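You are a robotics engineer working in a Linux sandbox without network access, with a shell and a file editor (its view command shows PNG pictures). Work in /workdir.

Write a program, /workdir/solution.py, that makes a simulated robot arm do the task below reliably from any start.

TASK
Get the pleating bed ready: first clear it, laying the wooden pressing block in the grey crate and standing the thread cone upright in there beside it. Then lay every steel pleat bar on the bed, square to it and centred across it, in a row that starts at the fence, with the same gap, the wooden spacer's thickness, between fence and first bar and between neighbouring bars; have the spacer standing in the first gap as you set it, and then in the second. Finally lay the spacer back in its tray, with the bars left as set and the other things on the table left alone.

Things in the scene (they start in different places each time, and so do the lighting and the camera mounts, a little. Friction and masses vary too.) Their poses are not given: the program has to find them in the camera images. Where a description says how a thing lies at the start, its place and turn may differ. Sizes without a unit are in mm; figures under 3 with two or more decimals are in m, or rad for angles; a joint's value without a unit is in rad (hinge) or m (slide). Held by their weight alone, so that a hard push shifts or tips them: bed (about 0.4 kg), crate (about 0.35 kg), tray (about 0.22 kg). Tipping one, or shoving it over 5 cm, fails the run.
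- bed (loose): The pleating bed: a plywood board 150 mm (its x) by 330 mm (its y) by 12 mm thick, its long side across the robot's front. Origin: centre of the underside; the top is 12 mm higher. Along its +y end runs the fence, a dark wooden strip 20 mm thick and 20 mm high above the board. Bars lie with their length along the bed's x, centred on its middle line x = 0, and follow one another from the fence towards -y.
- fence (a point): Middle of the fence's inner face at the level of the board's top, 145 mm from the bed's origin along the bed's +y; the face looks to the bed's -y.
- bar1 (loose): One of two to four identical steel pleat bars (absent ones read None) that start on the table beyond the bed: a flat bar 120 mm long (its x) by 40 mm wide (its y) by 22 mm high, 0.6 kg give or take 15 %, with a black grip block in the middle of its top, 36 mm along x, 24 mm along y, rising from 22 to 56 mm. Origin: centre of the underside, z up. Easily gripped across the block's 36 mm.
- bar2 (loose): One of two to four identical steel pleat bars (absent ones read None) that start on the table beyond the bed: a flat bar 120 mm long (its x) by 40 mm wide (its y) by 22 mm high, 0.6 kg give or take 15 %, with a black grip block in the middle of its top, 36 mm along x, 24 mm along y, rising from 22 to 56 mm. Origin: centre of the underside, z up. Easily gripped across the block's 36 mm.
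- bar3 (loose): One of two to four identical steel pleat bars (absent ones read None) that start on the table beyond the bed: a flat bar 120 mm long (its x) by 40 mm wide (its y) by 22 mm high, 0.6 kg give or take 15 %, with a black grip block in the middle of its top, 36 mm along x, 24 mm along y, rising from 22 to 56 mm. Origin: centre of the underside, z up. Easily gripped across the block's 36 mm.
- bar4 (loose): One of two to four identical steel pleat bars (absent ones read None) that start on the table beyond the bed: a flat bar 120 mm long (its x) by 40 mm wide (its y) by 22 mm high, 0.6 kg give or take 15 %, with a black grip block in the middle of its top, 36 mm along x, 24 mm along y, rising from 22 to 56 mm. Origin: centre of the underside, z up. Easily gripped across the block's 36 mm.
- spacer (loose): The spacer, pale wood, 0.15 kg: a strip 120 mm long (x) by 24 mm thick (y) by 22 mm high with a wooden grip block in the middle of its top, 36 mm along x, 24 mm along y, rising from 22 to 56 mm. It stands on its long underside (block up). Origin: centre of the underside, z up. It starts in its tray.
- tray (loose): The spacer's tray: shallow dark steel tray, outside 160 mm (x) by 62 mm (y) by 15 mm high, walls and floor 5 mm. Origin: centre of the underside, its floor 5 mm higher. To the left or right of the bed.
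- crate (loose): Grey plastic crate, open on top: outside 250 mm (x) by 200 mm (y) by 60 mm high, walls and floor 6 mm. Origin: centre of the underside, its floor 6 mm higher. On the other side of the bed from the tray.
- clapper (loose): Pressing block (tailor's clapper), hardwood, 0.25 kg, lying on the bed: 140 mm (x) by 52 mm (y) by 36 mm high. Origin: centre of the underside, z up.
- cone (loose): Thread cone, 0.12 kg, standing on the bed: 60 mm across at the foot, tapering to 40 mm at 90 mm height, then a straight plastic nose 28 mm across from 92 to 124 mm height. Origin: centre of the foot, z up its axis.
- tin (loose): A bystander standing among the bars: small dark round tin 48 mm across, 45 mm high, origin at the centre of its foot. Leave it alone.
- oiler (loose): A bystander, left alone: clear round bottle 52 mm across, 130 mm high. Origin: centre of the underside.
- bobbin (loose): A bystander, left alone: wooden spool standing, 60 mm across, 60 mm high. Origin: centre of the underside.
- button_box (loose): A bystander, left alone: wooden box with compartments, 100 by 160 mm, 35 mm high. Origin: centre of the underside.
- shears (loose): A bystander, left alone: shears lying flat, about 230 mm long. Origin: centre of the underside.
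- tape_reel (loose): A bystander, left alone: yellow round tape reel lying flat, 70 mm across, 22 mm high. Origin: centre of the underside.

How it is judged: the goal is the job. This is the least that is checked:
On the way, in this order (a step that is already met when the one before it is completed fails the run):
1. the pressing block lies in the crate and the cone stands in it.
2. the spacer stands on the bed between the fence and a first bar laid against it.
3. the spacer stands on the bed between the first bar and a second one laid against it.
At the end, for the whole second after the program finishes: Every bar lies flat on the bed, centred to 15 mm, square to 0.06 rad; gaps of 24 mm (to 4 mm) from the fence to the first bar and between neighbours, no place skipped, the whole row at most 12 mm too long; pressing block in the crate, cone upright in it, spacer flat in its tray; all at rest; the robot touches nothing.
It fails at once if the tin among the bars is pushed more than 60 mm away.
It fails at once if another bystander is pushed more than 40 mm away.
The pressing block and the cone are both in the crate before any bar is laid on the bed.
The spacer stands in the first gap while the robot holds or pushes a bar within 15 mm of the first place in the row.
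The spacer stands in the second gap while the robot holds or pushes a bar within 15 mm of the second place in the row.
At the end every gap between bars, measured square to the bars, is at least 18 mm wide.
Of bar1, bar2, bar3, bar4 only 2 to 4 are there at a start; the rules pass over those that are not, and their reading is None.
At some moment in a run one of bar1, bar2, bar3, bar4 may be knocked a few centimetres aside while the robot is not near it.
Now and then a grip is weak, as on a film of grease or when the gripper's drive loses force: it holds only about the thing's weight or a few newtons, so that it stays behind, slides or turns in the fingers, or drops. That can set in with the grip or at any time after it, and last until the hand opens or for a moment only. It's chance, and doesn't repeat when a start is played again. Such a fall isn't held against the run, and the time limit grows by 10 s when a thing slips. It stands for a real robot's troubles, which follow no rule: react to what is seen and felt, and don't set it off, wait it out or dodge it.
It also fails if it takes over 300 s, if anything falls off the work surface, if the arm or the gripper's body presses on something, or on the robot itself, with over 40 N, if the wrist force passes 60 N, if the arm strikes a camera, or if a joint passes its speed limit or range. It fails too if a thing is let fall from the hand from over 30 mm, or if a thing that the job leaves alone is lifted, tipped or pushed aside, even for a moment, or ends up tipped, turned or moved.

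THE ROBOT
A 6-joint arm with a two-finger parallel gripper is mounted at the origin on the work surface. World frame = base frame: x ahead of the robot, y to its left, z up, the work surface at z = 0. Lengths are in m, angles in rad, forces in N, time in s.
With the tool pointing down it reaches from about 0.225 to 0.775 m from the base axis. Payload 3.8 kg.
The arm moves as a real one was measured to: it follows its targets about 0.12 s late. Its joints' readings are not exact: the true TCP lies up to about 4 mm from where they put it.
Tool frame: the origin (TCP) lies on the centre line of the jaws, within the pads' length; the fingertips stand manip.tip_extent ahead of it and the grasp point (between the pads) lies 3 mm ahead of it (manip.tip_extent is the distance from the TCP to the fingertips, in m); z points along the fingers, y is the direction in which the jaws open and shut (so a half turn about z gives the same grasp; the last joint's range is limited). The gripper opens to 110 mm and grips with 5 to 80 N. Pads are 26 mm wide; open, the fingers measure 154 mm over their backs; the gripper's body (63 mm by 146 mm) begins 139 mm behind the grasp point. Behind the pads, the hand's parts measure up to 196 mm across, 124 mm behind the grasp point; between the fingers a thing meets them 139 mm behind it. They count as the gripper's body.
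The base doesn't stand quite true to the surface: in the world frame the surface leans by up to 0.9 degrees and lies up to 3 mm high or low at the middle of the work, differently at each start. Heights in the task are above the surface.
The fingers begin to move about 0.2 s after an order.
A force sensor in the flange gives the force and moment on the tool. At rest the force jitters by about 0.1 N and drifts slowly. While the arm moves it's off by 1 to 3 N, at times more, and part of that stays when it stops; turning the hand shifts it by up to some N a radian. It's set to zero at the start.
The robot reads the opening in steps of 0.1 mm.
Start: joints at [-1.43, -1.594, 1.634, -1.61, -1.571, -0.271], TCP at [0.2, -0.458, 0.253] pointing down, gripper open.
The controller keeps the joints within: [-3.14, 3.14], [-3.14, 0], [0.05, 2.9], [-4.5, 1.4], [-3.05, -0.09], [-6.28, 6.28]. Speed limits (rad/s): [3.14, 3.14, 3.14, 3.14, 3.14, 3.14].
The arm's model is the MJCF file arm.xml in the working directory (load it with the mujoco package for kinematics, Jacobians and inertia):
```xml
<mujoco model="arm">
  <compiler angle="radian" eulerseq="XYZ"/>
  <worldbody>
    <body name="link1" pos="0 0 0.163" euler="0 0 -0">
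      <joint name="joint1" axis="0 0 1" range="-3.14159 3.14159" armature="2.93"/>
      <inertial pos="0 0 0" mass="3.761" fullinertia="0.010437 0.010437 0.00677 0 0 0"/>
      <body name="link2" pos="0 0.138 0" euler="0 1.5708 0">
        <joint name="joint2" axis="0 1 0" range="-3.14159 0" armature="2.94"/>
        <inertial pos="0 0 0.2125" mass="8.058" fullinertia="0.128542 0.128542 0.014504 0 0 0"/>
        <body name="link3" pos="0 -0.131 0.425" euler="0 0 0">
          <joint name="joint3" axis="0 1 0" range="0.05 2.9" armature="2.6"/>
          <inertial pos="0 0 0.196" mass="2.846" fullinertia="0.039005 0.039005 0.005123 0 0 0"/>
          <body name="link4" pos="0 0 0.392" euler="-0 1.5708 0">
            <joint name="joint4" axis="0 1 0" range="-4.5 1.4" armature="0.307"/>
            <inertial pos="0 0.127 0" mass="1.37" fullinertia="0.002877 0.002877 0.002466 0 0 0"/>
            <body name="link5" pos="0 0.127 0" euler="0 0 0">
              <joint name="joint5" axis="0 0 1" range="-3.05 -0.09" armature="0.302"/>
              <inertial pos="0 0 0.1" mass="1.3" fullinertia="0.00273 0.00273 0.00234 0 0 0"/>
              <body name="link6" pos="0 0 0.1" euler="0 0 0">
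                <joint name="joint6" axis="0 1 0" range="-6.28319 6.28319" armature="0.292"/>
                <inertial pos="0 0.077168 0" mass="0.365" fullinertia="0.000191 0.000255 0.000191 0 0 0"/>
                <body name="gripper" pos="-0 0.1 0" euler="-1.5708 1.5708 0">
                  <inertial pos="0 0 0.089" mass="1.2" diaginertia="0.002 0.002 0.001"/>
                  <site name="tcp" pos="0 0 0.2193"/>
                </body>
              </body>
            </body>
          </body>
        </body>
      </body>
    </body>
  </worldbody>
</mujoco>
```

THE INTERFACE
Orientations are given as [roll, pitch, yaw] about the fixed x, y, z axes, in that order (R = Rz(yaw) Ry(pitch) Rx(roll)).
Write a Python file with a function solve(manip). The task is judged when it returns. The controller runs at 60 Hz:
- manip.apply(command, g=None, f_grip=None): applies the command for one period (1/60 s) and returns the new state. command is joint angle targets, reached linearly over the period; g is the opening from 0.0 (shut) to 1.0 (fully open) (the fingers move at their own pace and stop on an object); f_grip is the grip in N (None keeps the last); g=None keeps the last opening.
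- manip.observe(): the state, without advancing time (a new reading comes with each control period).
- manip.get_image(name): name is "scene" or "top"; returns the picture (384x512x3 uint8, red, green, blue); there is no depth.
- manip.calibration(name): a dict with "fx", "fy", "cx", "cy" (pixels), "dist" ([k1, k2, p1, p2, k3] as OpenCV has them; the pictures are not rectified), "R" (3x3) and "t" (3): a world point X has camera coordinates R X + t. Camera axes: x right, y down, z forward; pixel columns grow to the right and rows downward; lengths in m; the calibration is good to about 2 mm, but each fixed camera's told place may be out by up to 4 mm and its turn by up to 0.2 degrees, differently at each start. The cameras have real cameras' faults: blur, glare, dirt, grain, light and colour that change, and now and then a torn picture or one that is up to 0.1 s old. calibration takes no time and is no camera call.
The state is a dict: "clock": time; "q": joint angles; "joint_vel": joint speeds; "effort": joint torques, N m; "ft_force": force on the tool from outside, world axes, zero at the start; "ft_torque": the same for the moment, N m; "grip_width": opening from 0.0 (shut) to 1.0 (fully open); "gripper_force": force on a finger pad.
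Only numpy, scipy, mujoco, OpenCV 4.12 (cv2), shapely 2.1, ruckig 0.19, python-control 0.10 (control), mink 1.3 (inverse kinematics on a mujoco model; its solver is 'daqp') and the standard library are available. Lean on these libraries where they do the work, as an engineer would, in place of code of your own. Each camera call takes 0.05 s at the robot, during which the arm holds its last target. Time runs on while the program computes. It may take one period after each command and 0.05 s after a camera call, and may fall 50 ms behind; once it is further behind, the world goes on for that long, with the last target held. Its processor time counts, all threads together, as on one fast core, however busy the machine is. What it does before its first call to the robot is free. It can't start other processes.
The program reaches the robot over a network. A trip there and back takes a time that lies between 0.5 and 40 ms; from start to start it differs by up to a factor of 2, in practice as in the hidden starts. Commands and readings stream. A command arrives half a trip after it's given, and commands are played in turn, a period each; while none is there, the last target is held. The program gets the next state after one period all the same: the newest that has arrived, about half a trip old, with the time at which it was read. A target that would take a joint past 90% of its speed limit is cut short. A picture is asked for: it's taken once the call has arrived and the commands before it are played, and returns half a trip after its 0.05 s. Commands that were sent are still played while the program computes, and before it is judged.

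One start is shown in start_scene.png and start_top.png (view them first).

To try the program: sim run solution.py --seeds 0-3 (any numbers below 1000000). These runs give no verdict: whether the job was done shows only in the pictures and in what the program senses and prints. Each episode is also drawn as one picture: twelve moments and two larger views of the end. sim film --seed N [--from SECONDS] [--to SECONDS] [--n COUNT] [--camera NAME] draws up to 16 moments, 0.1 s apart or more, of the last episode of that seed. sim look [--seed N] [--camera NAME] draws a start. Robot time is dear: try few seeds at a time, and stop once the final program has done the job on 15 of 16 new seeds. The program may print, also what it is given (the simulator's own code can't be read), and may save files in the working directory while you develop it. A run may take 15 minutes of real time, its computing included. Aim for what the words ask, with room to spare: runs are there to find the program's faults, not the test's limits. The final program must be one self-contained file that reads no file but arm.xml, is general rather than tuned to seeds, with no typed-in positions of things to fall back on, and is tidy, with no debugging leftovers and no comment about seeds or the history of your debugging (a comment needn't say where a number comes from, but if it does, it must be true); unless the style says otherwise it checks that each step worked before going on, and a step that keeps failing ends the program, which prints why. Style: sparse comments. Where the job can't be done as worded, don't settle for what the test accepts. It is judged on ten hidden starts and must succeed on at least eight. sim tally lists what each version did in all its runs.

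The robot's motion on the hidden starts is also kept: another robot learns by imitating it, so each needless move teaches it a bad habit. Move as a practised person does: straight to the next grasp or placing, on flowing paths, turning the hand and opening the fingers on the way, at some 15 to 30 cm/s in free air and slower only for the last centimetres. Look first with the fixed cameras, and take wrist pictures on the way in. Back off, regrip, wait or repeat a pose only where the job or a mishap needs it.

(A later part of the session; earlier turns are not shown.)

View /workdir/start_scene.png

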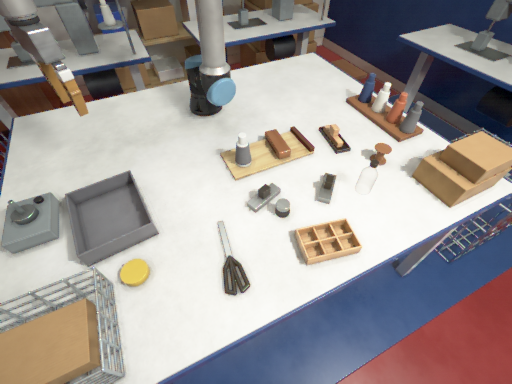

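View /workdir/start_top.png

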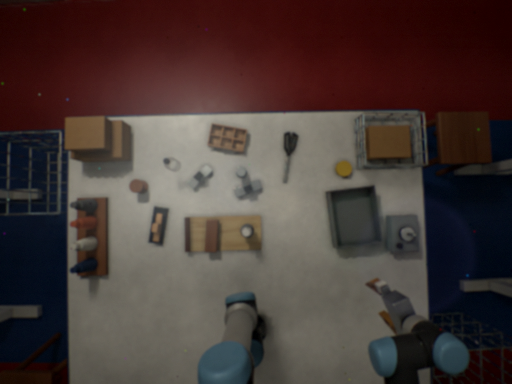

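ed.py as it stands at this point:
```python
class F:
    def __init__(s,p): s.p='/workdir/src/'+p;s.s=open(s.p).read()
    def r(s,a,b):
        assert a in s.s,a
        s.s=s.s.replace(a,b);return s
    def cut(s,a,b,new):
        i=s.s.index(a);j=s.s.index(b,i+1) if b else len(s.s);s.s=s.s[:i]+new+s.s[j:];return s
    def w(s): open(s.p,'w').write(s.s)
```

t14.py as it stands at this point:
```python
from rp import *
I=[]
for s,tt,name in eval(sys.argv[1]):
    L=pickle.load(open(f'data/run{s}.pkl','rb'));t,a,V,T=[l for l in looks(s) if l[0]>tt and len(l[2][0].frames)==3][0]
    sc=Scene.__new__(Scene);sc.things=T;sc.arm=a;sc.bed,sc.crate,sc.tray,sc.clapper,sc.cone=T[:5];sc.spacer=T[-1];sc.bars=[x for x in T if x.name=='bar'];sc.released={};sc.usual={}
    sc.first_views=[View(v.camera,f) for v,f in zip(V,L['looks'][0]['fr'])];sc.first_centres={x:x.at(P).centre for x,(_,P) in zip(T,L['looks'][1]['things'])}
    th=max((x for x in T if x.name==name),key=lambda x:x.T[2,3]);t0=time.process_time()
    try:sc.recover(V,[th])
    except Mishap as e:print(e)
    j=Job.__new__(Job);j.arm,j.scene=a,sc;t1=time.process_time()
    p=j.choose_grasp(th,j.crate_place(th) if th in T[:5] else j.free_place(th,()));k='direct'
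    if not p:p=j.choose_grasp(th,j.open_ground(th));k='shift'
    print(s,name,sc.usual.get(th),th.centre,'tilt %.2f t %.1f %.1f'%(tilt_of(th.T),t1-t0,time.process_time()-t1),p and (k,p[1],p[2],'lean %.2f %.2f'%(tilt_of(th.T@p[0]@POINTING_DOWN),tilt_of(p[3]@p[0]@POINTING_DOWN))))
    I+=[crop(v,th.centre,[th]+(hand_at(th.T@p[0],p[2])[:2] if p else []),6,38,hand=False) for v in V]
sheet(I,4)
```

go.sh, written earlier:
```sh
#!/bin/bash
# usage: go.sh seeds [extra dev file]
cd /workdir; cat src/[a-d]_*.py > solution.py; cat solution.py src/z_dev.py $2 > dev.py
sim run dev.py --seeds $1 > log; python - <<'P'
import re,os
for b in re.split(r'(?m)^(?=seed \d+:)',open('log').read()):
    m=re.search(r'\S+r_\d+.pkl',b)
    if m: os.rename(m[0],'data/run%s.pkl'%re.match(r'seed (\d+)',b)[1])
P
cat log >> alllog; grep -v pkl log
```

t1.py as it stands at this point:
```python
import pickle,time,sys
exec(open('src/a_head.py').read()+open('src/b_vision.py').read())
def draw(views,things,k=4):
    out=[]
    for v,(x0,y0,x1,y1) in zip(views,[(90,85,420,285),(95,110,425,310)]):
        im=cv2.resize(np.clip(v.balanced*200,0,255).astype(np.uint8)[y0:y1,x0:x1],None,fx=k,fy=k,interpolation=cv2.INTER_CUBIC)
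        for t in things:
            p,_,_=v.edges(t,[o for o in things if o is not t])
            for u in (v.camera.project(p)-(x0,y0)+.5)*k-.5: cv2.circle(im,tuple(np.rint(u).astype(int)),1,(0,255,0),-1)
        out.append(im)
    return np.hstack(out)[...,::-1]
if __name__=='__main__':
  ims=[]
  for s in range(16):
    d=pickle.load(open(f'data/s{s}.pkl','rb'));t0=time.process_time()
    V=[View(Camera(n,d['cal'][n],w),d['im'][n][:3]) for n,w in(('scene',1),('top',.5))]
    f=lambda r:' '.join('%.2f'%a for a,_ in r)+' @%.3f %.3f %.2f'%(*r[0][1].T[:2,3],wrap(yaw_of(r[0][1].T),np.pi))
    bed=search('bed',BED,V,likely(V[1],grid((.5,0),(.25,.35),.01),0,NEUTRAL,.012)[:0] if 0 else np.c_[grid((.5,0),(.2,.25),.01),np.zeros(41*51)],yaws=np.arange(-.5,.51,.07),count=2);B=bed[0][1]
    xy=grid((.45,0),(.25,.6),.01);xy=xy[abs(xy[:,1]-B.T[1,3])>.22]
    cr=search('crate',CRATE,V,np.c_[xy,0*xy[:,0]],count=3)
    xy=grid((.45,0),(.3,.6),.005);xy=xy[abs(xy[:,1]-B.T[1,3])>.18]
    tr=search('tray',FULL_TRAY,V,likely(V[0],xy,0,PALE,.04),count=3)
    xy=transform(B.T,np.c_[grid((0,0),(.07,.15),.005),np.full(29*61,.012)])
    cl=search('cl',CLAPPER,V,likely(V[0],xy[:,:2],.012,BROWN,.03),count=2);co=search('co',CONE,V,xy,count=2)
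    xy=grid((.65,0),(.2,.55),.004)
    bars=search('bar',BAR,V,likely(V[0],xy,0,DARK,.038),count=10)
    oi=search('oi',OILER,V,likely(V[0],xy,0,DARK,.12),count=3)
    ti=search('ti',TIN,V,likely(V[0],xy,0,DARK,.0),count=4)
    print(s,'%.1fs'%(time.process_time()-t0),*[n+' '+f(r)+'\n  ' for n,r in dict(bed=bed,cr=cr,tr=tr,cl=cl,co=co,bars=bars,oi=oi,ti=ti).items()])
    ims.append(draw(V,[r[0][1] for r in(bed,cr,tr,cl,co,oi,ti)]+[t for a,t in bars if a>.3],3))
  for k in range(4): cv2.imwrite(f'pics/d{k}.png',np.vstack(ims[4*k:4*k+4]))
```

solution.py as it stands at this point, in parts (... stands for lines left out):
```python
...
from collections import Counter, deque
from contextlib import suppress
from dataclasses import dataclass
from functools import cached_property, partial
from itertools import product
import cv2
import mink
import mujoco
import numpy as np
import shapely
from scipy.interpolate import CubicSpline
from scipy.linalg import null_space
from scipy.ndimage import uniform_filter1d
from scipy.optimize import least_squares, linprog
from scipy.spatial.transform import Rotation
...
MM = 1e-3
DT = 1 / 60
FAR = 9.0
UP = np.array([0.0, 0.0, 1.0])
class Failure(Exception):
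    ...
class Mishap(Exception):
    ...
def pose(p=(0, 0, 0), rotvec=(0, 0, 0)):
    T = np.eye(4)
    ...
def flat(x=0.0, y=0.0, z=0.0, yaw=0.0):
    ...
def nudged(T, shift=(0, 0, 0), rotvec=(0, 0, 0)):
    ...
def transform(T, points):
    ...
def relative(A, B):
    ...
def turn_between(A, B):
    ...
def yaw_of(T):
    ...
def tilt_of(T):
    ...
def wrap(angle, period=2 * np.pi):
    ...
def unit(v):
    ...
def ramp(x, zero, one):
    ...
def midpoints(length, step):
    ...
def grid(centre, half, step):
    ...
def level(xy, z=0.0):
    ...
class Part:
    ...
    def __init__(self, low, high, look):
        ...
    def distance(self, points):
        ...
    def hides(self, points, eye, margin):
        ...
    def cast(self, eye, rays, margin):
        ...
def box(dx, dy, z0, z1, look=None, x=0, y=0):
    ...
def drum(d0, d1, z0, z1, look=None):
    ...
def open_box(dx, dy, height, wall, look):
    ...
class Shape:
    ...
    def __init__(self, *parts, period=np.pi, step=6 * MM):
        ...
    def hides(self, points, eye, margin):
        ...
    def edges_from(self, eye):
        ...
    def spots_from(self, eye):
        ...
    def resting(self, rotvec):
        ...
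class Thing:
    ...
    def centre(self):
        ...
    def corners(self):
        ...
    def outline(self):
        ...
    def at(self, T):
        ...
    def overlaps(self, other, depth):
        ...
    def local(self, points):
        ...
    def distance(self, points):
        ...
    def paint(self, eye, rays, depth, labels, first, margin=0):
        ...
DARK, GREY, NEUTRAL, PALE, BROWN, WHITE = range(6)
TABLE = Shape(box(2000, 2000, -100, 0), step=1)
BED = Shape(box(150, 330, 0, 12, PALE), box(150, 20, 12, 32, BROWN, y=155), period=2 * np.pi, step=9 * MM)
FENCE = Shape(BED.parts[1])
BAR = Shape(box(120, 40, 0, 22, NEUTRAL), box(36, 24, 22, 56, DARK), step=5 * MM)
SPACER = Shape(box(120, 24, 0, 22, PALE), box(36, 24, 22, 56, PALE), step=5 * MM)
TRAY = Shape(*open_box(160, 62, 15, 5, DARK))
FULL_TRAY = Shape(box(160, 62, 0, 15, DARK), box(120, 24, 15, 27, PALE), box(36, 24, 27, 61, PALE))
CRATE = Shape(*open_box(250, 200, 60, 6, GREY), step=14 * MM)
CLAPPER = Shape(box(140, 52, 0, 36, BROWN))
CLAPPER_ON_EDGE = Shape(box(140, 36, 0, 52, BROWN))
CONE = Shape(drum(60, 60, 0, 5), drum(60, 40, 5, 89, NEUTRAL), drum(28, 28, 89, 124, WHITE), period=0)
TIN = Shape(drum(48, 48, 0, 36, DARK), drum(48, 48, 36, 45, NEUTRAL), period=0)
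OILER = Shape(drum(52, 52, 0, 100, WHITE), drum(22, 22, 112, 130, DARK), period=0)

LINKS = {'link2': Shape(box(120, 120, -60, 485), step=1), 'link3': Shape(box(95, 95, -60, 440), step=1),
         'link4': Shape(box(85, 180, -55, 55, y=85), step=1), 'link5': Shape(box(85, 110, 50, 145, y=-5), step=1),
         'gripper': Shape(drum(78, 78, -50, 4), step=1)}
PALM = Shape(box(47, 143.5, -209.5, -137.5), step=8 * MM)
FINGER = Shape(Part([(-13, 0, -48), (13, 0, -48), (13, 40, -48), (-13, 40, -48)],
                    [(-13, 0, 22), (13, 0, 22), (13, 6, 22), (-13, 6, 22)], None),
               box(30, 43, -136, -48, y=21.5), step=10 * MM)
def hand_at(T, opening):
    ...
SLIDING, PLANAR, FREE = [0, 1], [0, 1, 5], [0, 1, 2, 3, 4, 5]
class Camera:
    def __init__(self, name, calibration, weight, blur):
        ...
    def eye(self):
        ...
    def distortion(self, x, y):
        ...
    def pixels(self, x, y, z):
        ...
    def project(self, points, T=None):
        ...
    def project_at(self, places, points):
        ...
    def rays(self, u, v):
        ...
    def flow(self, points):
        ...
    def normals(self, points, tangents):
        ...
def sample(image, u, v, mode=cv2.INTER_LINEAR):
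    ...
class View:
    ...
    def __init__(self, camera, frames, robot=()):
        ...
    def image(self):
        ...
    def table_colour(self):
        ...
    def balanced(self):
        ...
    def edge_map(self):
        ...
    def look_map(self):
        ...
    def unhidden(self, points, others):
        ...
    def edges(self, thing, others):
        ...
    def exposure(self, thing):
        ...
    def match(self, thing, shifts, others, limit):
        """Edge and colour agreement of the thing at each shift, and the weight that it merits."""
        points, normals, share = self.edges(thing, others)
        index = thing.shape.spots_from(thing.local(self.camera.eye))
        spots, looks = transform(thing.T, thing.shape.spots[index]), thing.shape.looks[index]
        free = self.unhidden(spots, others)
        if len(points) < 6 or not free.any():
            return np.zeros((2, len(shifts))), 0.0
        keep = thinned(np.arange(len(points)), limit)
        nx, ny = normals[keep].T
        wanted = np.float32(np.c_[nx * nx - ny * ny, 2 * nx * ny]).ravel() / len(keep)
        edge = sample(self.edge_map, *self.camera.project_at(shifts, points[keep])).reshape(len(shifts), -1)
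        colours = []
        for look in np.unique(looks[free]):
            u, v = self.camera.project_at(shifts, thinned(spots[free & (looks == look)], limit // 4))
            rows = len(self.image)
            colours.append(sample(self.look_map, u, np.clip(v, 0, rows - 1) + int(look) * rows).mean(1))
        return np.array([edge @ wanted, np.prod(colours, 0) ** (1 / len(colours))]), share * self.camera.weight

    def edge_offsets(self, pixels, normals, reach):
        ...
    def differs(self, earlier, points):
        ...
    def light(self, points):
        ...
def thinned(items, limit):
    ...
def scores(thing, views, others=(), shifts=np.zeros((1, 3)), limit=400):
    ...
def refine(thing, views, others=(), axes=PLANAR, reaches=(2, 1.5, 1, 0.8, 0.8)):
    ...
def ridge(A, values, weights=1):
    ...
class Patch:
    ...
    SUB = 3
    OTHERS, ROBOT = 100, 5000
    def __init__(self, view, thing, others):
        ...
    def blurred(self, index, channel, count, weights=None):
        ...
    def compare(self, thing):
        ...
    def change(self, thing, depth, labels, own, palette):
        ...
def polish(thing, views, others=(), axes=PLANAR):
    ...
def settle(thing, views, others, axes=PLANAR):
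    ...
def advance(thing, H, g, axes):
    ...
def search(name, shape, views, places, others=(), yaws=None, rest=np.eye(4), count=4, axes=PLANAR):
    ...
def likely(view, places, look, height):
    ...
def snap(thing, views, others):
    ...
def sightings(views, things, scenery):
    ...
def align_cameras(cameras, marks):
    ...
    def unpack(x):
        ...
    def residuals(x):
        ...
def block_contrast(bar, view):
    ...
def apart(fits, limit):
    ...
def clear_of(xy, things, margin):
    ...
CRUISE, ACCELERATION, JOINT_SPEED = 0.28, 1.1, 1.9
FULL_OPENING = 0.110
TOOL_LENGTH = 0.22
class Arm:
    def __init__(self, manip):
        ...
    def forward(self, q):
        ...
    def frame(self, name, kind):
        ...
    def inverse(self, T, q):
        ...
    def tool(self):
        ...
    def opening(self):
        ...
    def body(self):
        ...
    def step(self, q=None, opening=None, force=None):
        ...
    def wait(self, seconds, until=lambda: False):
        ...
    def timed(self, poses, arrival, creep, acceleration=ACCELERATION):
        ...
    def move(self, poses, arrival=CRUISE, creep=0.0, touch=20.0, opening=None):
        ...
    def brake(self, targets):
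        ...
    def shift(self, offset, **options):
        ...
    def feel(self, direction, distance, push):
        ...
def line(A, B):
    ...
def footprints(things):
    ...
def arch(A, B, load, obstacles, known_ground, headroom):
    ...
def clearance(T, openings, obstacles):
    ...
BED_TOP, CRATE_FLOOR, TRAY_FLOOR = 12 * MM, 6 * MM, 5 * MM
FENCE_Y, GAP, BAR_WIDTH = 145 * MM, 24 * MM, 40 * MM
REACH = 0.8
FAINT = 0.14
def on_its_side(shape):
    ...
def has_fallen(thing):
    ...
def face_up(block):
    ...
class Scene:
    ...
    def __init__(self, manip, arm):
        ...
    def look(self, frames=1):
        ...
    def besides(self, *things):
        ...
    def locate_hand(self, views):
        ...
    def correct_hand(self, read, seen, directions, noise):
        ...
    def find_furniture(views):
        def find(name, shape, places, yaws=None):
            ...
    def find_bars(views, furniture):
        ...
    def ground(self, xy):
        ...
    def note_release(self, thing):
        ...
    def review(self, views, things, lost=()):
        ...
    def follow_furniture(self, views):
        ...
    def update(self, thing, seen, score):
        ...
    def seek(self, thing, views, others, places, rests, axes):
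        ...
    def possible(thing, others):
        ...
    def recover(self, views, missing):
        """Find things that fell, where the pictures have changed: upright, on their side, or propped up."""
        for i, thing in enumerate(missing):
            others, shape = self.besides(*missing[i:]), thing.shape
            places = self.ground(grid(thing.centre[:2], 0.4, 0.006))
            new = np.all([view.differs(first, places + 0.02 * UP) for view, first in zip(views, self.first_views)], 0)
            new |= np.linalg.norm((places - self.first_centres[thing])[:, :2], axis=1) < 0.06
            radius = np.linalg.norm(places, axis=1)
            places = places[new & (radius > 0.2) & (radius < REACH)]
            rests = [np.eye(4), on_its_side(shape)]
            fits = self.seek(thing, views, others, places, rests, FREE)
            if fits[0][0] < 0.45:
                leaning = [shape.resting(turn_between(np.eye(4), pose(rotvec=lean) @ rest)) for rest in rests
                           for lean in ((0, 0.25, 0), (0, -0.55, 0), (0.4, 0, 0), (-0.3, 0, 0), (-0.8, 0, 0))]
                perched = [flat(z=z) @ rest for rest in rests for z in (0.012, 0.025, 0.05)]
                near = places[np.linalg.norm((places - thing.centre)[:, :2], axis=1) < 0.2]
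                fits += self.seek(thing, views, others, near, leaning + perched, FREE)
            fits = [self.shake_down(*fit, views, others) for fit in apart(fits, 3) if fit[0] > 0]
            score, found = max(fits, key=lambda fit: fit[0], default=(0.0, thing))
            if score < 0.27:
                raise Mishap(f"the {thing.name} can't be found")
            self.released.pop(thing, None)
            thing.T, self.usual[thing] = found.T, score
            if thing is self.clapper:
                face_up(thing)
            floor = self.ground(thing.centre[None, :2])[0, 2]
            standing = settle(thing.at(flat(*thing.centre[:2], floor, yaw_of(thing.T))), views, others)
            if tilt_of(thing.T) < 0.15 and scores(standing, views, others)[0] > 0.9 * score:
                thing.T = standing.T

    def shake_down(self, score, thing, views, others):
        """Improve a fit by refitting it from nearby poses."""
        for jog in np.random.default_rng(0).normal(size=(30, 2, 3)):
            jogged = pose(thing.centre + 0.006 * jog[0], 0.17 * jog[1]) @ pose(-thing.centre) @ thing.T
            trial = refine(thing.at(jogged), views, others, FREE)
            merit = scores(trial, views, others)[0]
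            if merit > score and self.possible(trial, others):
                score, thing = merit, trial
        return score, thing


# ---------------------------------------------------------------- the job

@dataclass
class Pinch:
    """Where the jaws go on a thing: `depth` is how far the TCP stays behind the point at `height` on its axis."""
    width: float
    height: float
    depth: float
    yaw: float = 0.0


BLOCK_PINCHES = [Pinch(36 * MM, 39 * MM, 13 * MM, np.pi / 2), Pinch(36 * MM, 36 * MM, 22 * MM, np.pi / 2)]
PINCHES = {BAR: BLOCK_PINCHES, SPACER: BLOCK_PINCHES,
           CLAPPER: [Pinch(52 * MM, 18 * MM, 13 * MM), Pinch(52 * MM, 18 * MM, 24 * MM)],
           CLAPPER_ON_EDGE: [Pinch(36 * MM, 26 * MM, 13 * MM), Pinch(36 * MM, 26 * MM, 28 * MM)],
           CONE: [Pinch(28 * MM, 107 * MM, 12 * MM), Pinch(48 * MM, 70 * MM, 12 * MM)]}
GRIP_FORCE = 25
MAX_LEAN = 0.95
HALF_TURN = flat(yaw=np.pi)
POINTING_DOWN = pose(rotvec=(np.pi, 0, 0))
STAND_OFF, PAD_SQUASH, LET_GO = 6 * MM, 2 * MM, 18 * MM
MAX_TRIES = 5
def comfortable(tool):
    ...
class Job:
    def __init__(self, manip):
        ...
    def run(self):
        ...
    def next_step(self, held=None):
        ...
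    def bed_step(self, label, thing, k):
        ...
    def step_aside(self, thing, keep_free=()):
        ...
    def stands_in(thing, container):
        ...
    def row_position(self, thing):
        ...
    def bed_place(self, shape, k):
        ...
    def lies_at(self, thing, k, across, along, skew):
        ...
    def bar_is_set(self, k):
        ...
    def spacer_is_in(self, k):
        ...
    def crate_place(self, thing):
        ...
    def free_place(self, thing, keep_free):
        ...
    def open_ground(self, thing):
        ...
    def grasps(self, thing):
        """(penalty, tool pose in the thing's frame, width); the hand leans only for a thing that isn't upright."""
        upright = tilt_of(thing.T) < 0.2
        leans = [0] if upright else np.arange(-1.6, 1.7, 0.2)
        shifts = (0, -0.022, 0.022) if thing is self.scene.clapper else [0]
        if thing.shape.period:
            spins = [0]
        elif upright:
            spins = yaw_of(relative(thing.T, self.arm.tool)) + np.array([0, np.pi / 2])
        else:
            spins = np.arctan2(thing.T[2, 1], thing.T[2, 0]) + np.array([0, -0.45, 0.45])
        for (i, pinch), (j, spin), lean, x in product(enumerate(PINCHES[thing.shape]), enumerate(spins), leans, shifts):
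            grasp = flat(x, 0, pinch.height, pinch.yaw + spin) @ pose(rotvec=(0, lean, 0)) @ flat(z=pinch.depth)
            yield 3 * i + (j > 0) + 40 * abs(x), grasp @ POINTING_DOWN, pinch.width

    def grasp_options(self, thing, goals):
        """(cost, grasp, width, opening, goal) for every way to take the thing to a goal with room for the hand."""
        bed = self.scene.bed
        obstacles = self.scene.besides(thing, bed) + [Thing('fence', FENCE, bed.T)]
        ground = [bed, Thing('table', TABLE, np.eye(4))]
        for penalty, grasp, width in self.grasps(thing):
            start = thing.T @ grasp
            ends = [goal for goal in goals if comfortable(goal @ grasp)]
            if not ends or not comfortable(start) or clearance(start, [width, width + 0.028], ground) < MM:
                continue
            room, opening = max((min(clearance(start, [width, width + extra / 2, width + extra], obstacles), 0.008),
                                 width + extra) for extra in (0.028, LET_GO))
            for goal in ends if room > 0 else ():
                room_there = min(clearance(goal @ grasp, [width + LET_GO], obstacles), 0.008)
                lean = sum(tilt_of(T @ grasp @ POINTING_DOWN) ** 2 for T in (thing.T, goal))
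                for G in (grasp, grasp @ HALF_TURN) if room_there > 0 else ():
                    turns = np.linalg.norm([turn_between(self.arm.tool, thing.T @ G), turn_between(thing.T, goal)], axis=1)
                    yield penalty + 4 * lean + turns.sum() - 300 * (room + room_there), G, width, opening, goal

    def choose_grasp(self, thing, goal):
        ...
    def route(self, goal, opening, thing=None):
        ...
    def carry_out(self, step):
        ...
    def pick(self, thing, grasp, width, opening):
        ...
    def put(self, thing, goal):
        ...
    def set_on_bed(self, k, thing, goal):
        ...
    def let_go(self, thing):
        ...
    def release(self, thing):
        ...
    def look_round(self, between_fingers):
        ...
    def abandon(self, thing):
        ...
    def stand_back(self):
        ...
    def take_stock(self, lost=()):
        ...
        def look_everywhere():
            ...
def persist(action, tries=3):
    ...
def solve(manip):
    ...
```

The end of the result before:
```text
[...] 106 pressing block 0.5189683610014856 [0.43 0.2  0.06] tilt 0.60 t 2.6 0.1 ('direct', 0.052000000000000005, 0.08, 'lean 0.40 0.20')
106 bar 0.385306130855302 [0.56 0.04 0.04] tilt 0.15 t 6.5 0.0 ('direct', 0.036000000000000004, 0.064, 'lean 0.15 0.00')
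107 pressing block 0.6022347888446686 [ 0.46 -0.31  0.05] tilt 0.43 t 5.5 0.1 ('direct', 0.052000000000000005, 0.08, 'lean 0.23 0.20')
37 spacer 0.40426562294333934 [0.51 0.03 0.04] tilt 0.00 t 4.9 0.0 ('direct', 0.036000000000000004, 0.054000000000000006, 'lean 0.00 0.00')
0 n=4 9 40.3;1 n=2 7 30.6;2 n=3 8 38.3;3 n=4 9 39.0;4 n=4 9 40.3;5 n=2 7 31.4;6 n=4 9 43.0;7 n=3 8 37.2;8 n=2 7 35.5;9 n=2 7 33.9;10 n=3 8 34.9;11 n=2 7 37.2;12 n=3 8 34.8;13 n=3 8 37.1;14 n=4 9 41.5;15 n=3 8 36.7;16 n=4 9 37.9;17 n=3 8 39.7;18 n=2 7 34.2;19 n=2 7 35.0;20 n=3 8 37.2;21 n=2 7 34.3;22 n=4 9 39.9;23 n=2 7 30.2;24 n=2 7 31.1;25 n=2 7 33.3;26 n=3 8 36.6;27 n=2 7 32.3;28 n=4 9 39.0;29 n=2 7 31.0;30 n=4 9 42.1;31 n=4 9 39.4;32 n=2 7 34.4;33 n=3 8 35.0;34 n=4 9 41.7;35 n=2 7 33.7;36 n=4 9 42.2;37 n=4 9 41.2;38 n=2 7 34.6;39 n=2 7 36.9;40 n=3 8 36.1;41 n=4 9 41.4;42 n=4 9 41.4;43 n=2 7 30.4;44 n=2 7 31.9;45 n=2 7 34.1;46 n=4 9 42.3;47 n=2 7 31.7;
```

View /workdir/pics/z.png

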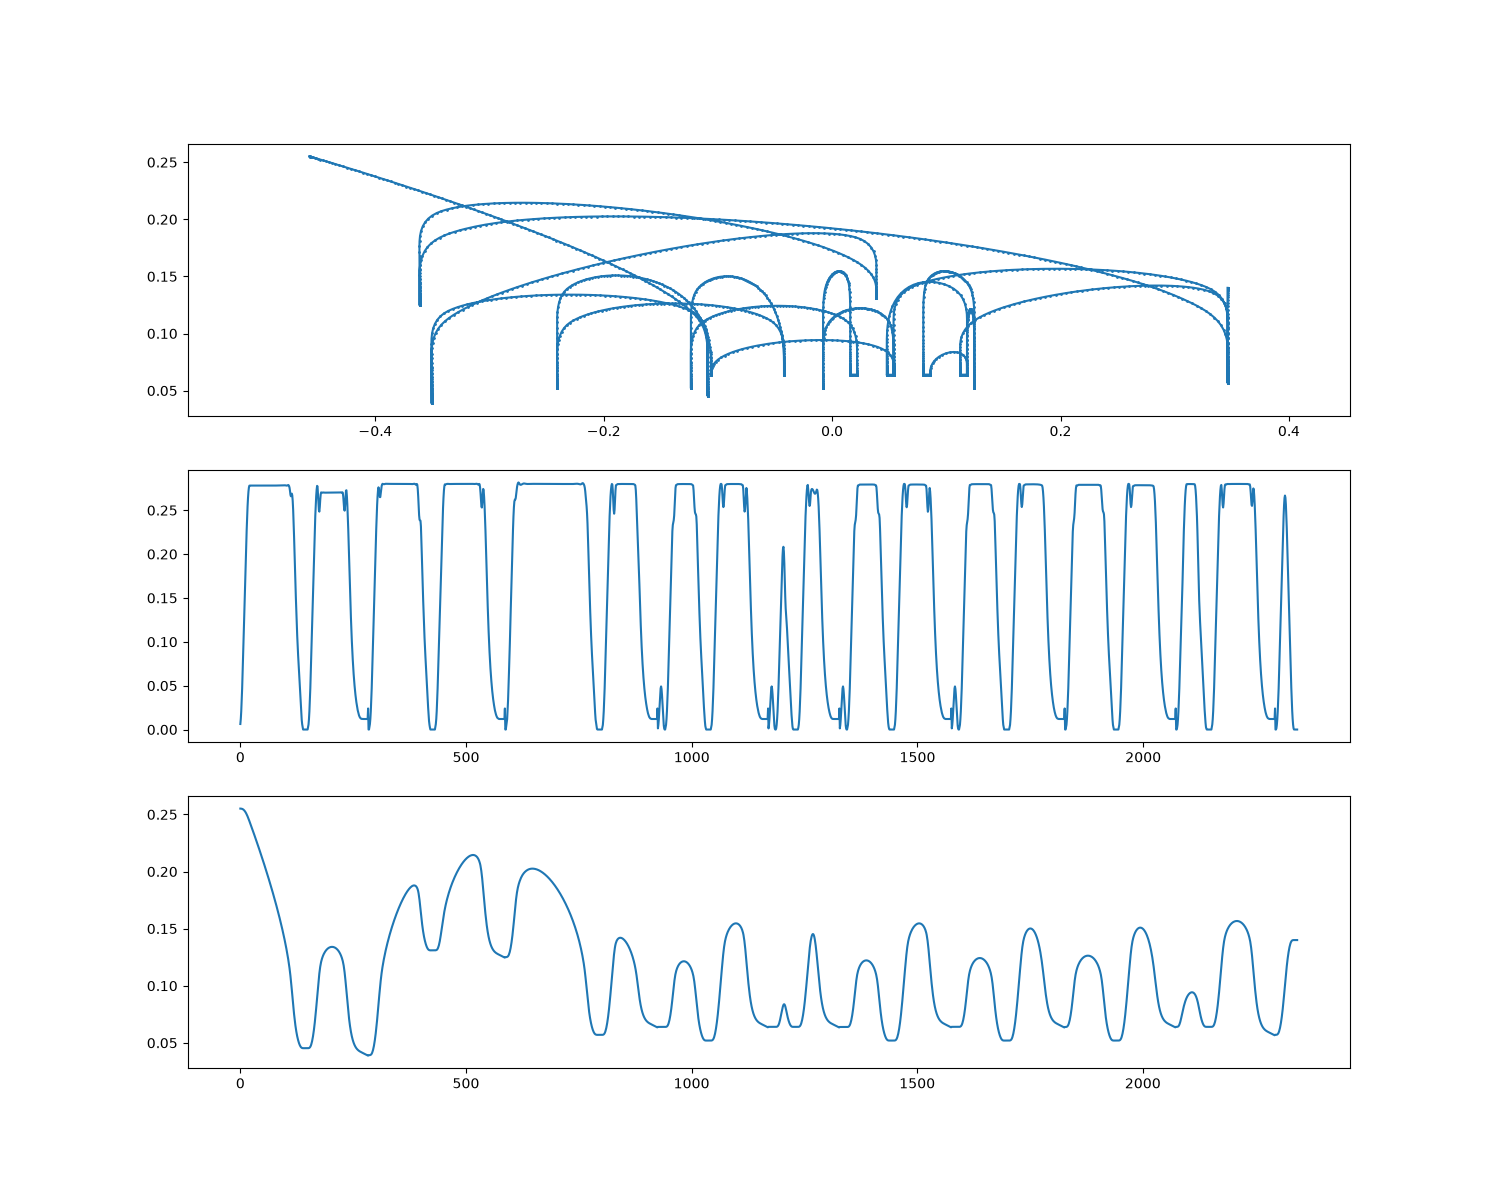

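```bash
cd /workdir; sed -i "s#pics/z.png#pics/dry.png#" dry.py; cp t14.py t15.py; sed -i 's/^sheet(I,4)/    if s==104:\n        I+=[crop(v,np.array([.56,.14,.02]),T,6,38,hand=False) for v in V]\n        O=[x for x in T if x is not th]\n        for a_,b in search("c",CONE,V,level(grid((.56,.14),.05,.005),.005),O,rest=on_its_side(CONE),axes=FREE):print(a_,b.centre,sc.possible(b,O),[v.match(b,np.zeros((1,3)),O,400) for v in V])\nsheet(I,4)/' t15.py;  OMP_NUM_THREADS=1 python t15.py "[(104,13,'cone'),(105,14,'cone'),(106,7,'pressing block'),(106,37,'bar'),(107,8,'pressing block')]"
```

View /workdir/pics/z.png

```text
104 cone 0.3515239642236951 [0.26 0.1  0.02] tilt 1.71 t 8.0 0.1 ('shift', 0.028, 0.056, 'lean 0.11 0.08')
0.2561517966317635 [0.6  0.14 0.02] False [(array([[0.32],
       [0.98]], dtype=float32), np.float64(0.9391891891891891)), (array([[0.18],
       [0.96]], dtype=float32), np.float64(0.4864864864864865))]
0.23711675955031888 [0.6  0.09 0.03] True [(array([[0.31],
       [0.82]], dtype=float32), np.float64(1.0)), (array([[0.23],
       [0.91]], dtype=float32), np.float64(0.5))]
0.2186146260107801 [0.6  0.16 0.02] False [(array([[0.21],
       [0.95]], dtype=float32), np.float64(0.9571428571428572)), (array([[0.3 ],
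       [0.92]], dtype=float32), np.float64(0.49310344827586206))]
0.19937191803259777 [0.59 0.1  0.03] True [(array([[0.26],
       [0.8 ]], dtype=float32), np.float64(0.9856115107913669)), (array([[0.22],
       [0.83]], dtype=float32), np.float64(0.4864864864864865))]
105 cone 0.4207421005116581 [ 0.42 -0.23  0.02] tilt 1.77 t 4.2 0.0 None
106 pressing block 0.5189683610014856 [0.43 0.2  0.06] tilt 0.60 t 2.8 0.1 ('direct', 0.052000000000000005, 0.08, 'lean 0.40 0.20')
106 bar 0.385306130855302 [0.56 0.04 0.04] tilt 0.15 t 9.2 0.0 ('direct', 0.036000000000000004, 0.064, 'lean 0.15 0.00')
107 pressing block 0.6022347888446686 [ 0.46 -0.31  0.05] tilt 0.43 t 7.2 0.1 ('direct', 0.052000000000000005, 0.08, 'lean 0.23 0.20')
```

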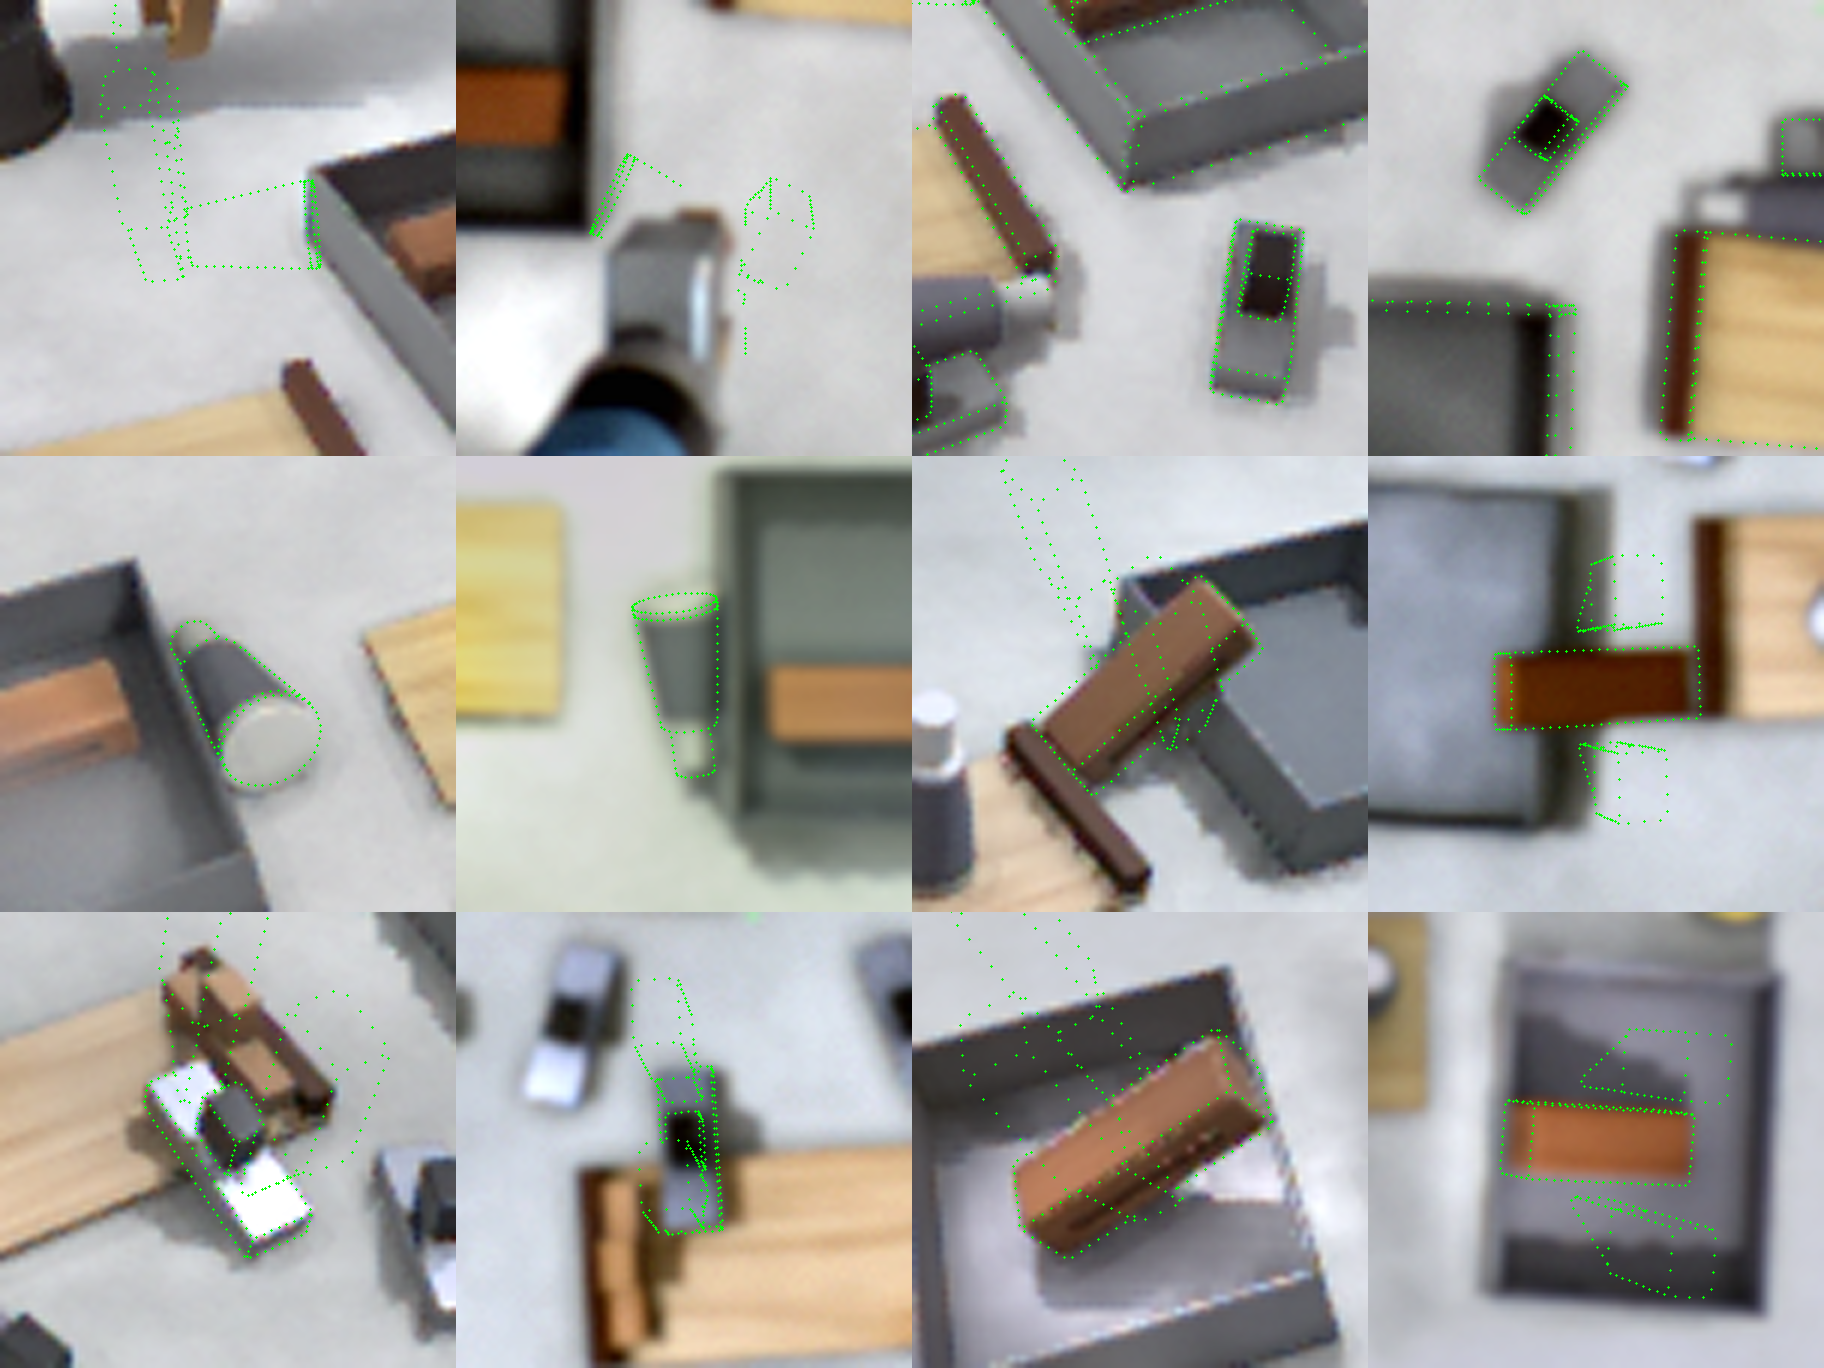

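```bash
cd /workdir; python - <<'E'
from ed import F
F('a_head.py').r("drum(60, 40, 5, 89, NEUTRAL)","drum(60, 40, 5, 89, GREY)").w()
F('b_vision.py').r("        keep = thinned(np.arange(len(points)), limit)\n",'''        keep = np.arange(len(points))
        if not thing.shape.period:
            # Circles seen edge-on would crowd their points onto a few pixels.
            keep = np.unique(self.camera.project(points) // 2.5 @ (1, 1000), return_index=True)[1]
        keep = thinned(np.sort(keep), limit)
''').w()
f=F('d_job.py')
f.r("[Pinch(28 * MM, 107 * MM, 12 * MM), ","[Pinch(28 * MM, 107 * MM, 12 * MM), Pinch(28 * MM, 110 * MM, 19 * MM),\n                  ")
f.r("[0, -0.45, 0.45]","[0, -0.5, 0.5]").r("        if thing.shape.period:\n            spins","        offsets = [0] if upright else (0, -0.008, 0.008)\n        if thing.shape.period:\n            spins")
f.cut("        for (i, pinch), (j","    def grasp_options",'''        pinches = enumerate(PINCHES[thing.shape])
        for (i, pinch), (j, spin), lean, x, y in product(pinches, enumerate(spins), leans, shifts, offsets):
            grasp = flat(x, 0, pinch.height, pinch.yaw + spin) @ pose(rotvec=(0, lean, 0)) @ flat(0, y, pinch.depth)
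            yield 3 * i + (j > 0) + 40 * abs(x) + 300 * abs(y), grasp @ POINTING_DOWN, pinch.width

''').r("        offsets = [0] if upright else (0, -0.008, 0.008)\n","        offsets = (0, -0.008, 0.008)\n")
f.r("if fits[0][0] < 0.45:","if fits[0][0] < (0.5 if thing is self.clapper else 0.38):").r("if tilt_of(thing.T) < 0.15 and","if tilt_of(thing.T) < 0.15 and")
f.r("            if score < 0.27:\n","            if score < 0.27 or scores(found, self.first_views)[0] > 0.8 * score and not self.near_start(thing, found.centre):\n") if 0 else 0
f.w()
E
cat src/[a-d]_*.py > solution.py; OMP_NUM_THREADS=1 python t14.py "[(104,13,'cone'),(105,14,'cone'),(106,37,'bar'),(107,8,'pressing block')]" && ./go.sh 104-105 /tmp/i1.py
```

```text
104 cone 0.3662300082456163 [0.58 0.   0.02] tilt 1.65 t 11.1 0.2 None
105 cone 0.44796619526188675 [ 0.42 -0.23  0.02] tilt 1.74 t 1.5 0.2 None
106 bar 0.38428241008198466 [0.56 0.04 0.04] tilt 0.17 t 3.7 0.0 ('direct', 0.036000000000000004, 0.064, 'lean 0.17 0.00')
107 pressing block 0.6022347888446686 [ 0.46 -0.31  0.05] tilt 0.43 t 7.5 0.5 ('direct', 0.052000000000000005, 0.08, 'lean 0.23 0.20')
seed 104: ran (8.0 s, 3.23 s of it while the program computed)
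  peaks (forces smoothed over 0.04 s; joint_speed as a share of its limit): {'wrist_N': 2.96, 'joint_speed': 0.24}
  printed:
      0.0 s: putting the pressing block in the crate
          hand [-1.04 -1.56  0.1 ]
    Traceback (most recent call last):
      File "/workdir/dev.py", line 1511, in solve
        _solve(manip)
        ~~~~~~^^^^^^^
      File "/workdir/dev.py", line 1471, in solve
        Job(manip).run()
        ~~~~~~~~~~~~~~^^
      File "/workdir/dev.py", line 1169, in run
        self.carry_out(step)
        ~~~~~~~~~~~~~~^^^^^^
      File "/workdir/dev.py", line 1328, in carry_out
        self.pick(thing, *grip)
        ~~~~~~~~~^^^^^^^^^^^^^^
      File "/workdir/dev.py", line 1483, in g
        r=f(self,*a,**k);after(self,r,*a,**k);return r
                         ~~~~~^^^^^^^^^^^^^^^
    TypeError: <lambda>() takes 4 positional arguments but 6 were given
    
seed 105: ran (8.34 s, 3.61 s of it while the program computed)
  peaks (forces smoothed over 0.04 s; joint_speed as a share of its limit): {'wrist_N': 2.51, 'joint_speed': 0.24}
  printed:
      0.0 s: putting the pressing block in the crate
    Traceback (most recent call last):
      File "/workdir/dev.py", line 1511, in solve
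        _solve(manip)
        ~~~~~~^^^^^^^
      File "/workdir/dev.py", line 1471, in solve
        Job(manip).run()
        ~~~~~~~~~~~~~~^^
      File "/workdir/dev.py", line 1169, in run
        self.carry_out(step)
        ~~~~~~~~~~~~~~^^^^^^
      File "/workdir/dev.py", line 1328, in carry_out
        self.pick(thing, *grip)
        ~~~~~~~~~^^^^^^^^^^^^^^
      File "/workdir/dev.py", line 1483, in g
        r=f(self,*a,**k);after(self,r,*a,**k);return r
                         ~~~~~^^^^^^^^^^^^^^^
    TypeError: <lambda>() takes 4 positional arguments but 6 were given
    
seed 104 drawn, picture: /workdir/pics/film_78_104.png
seed 105 drawn, picture: /workdir/pics/film_78_105.png
2 run
```

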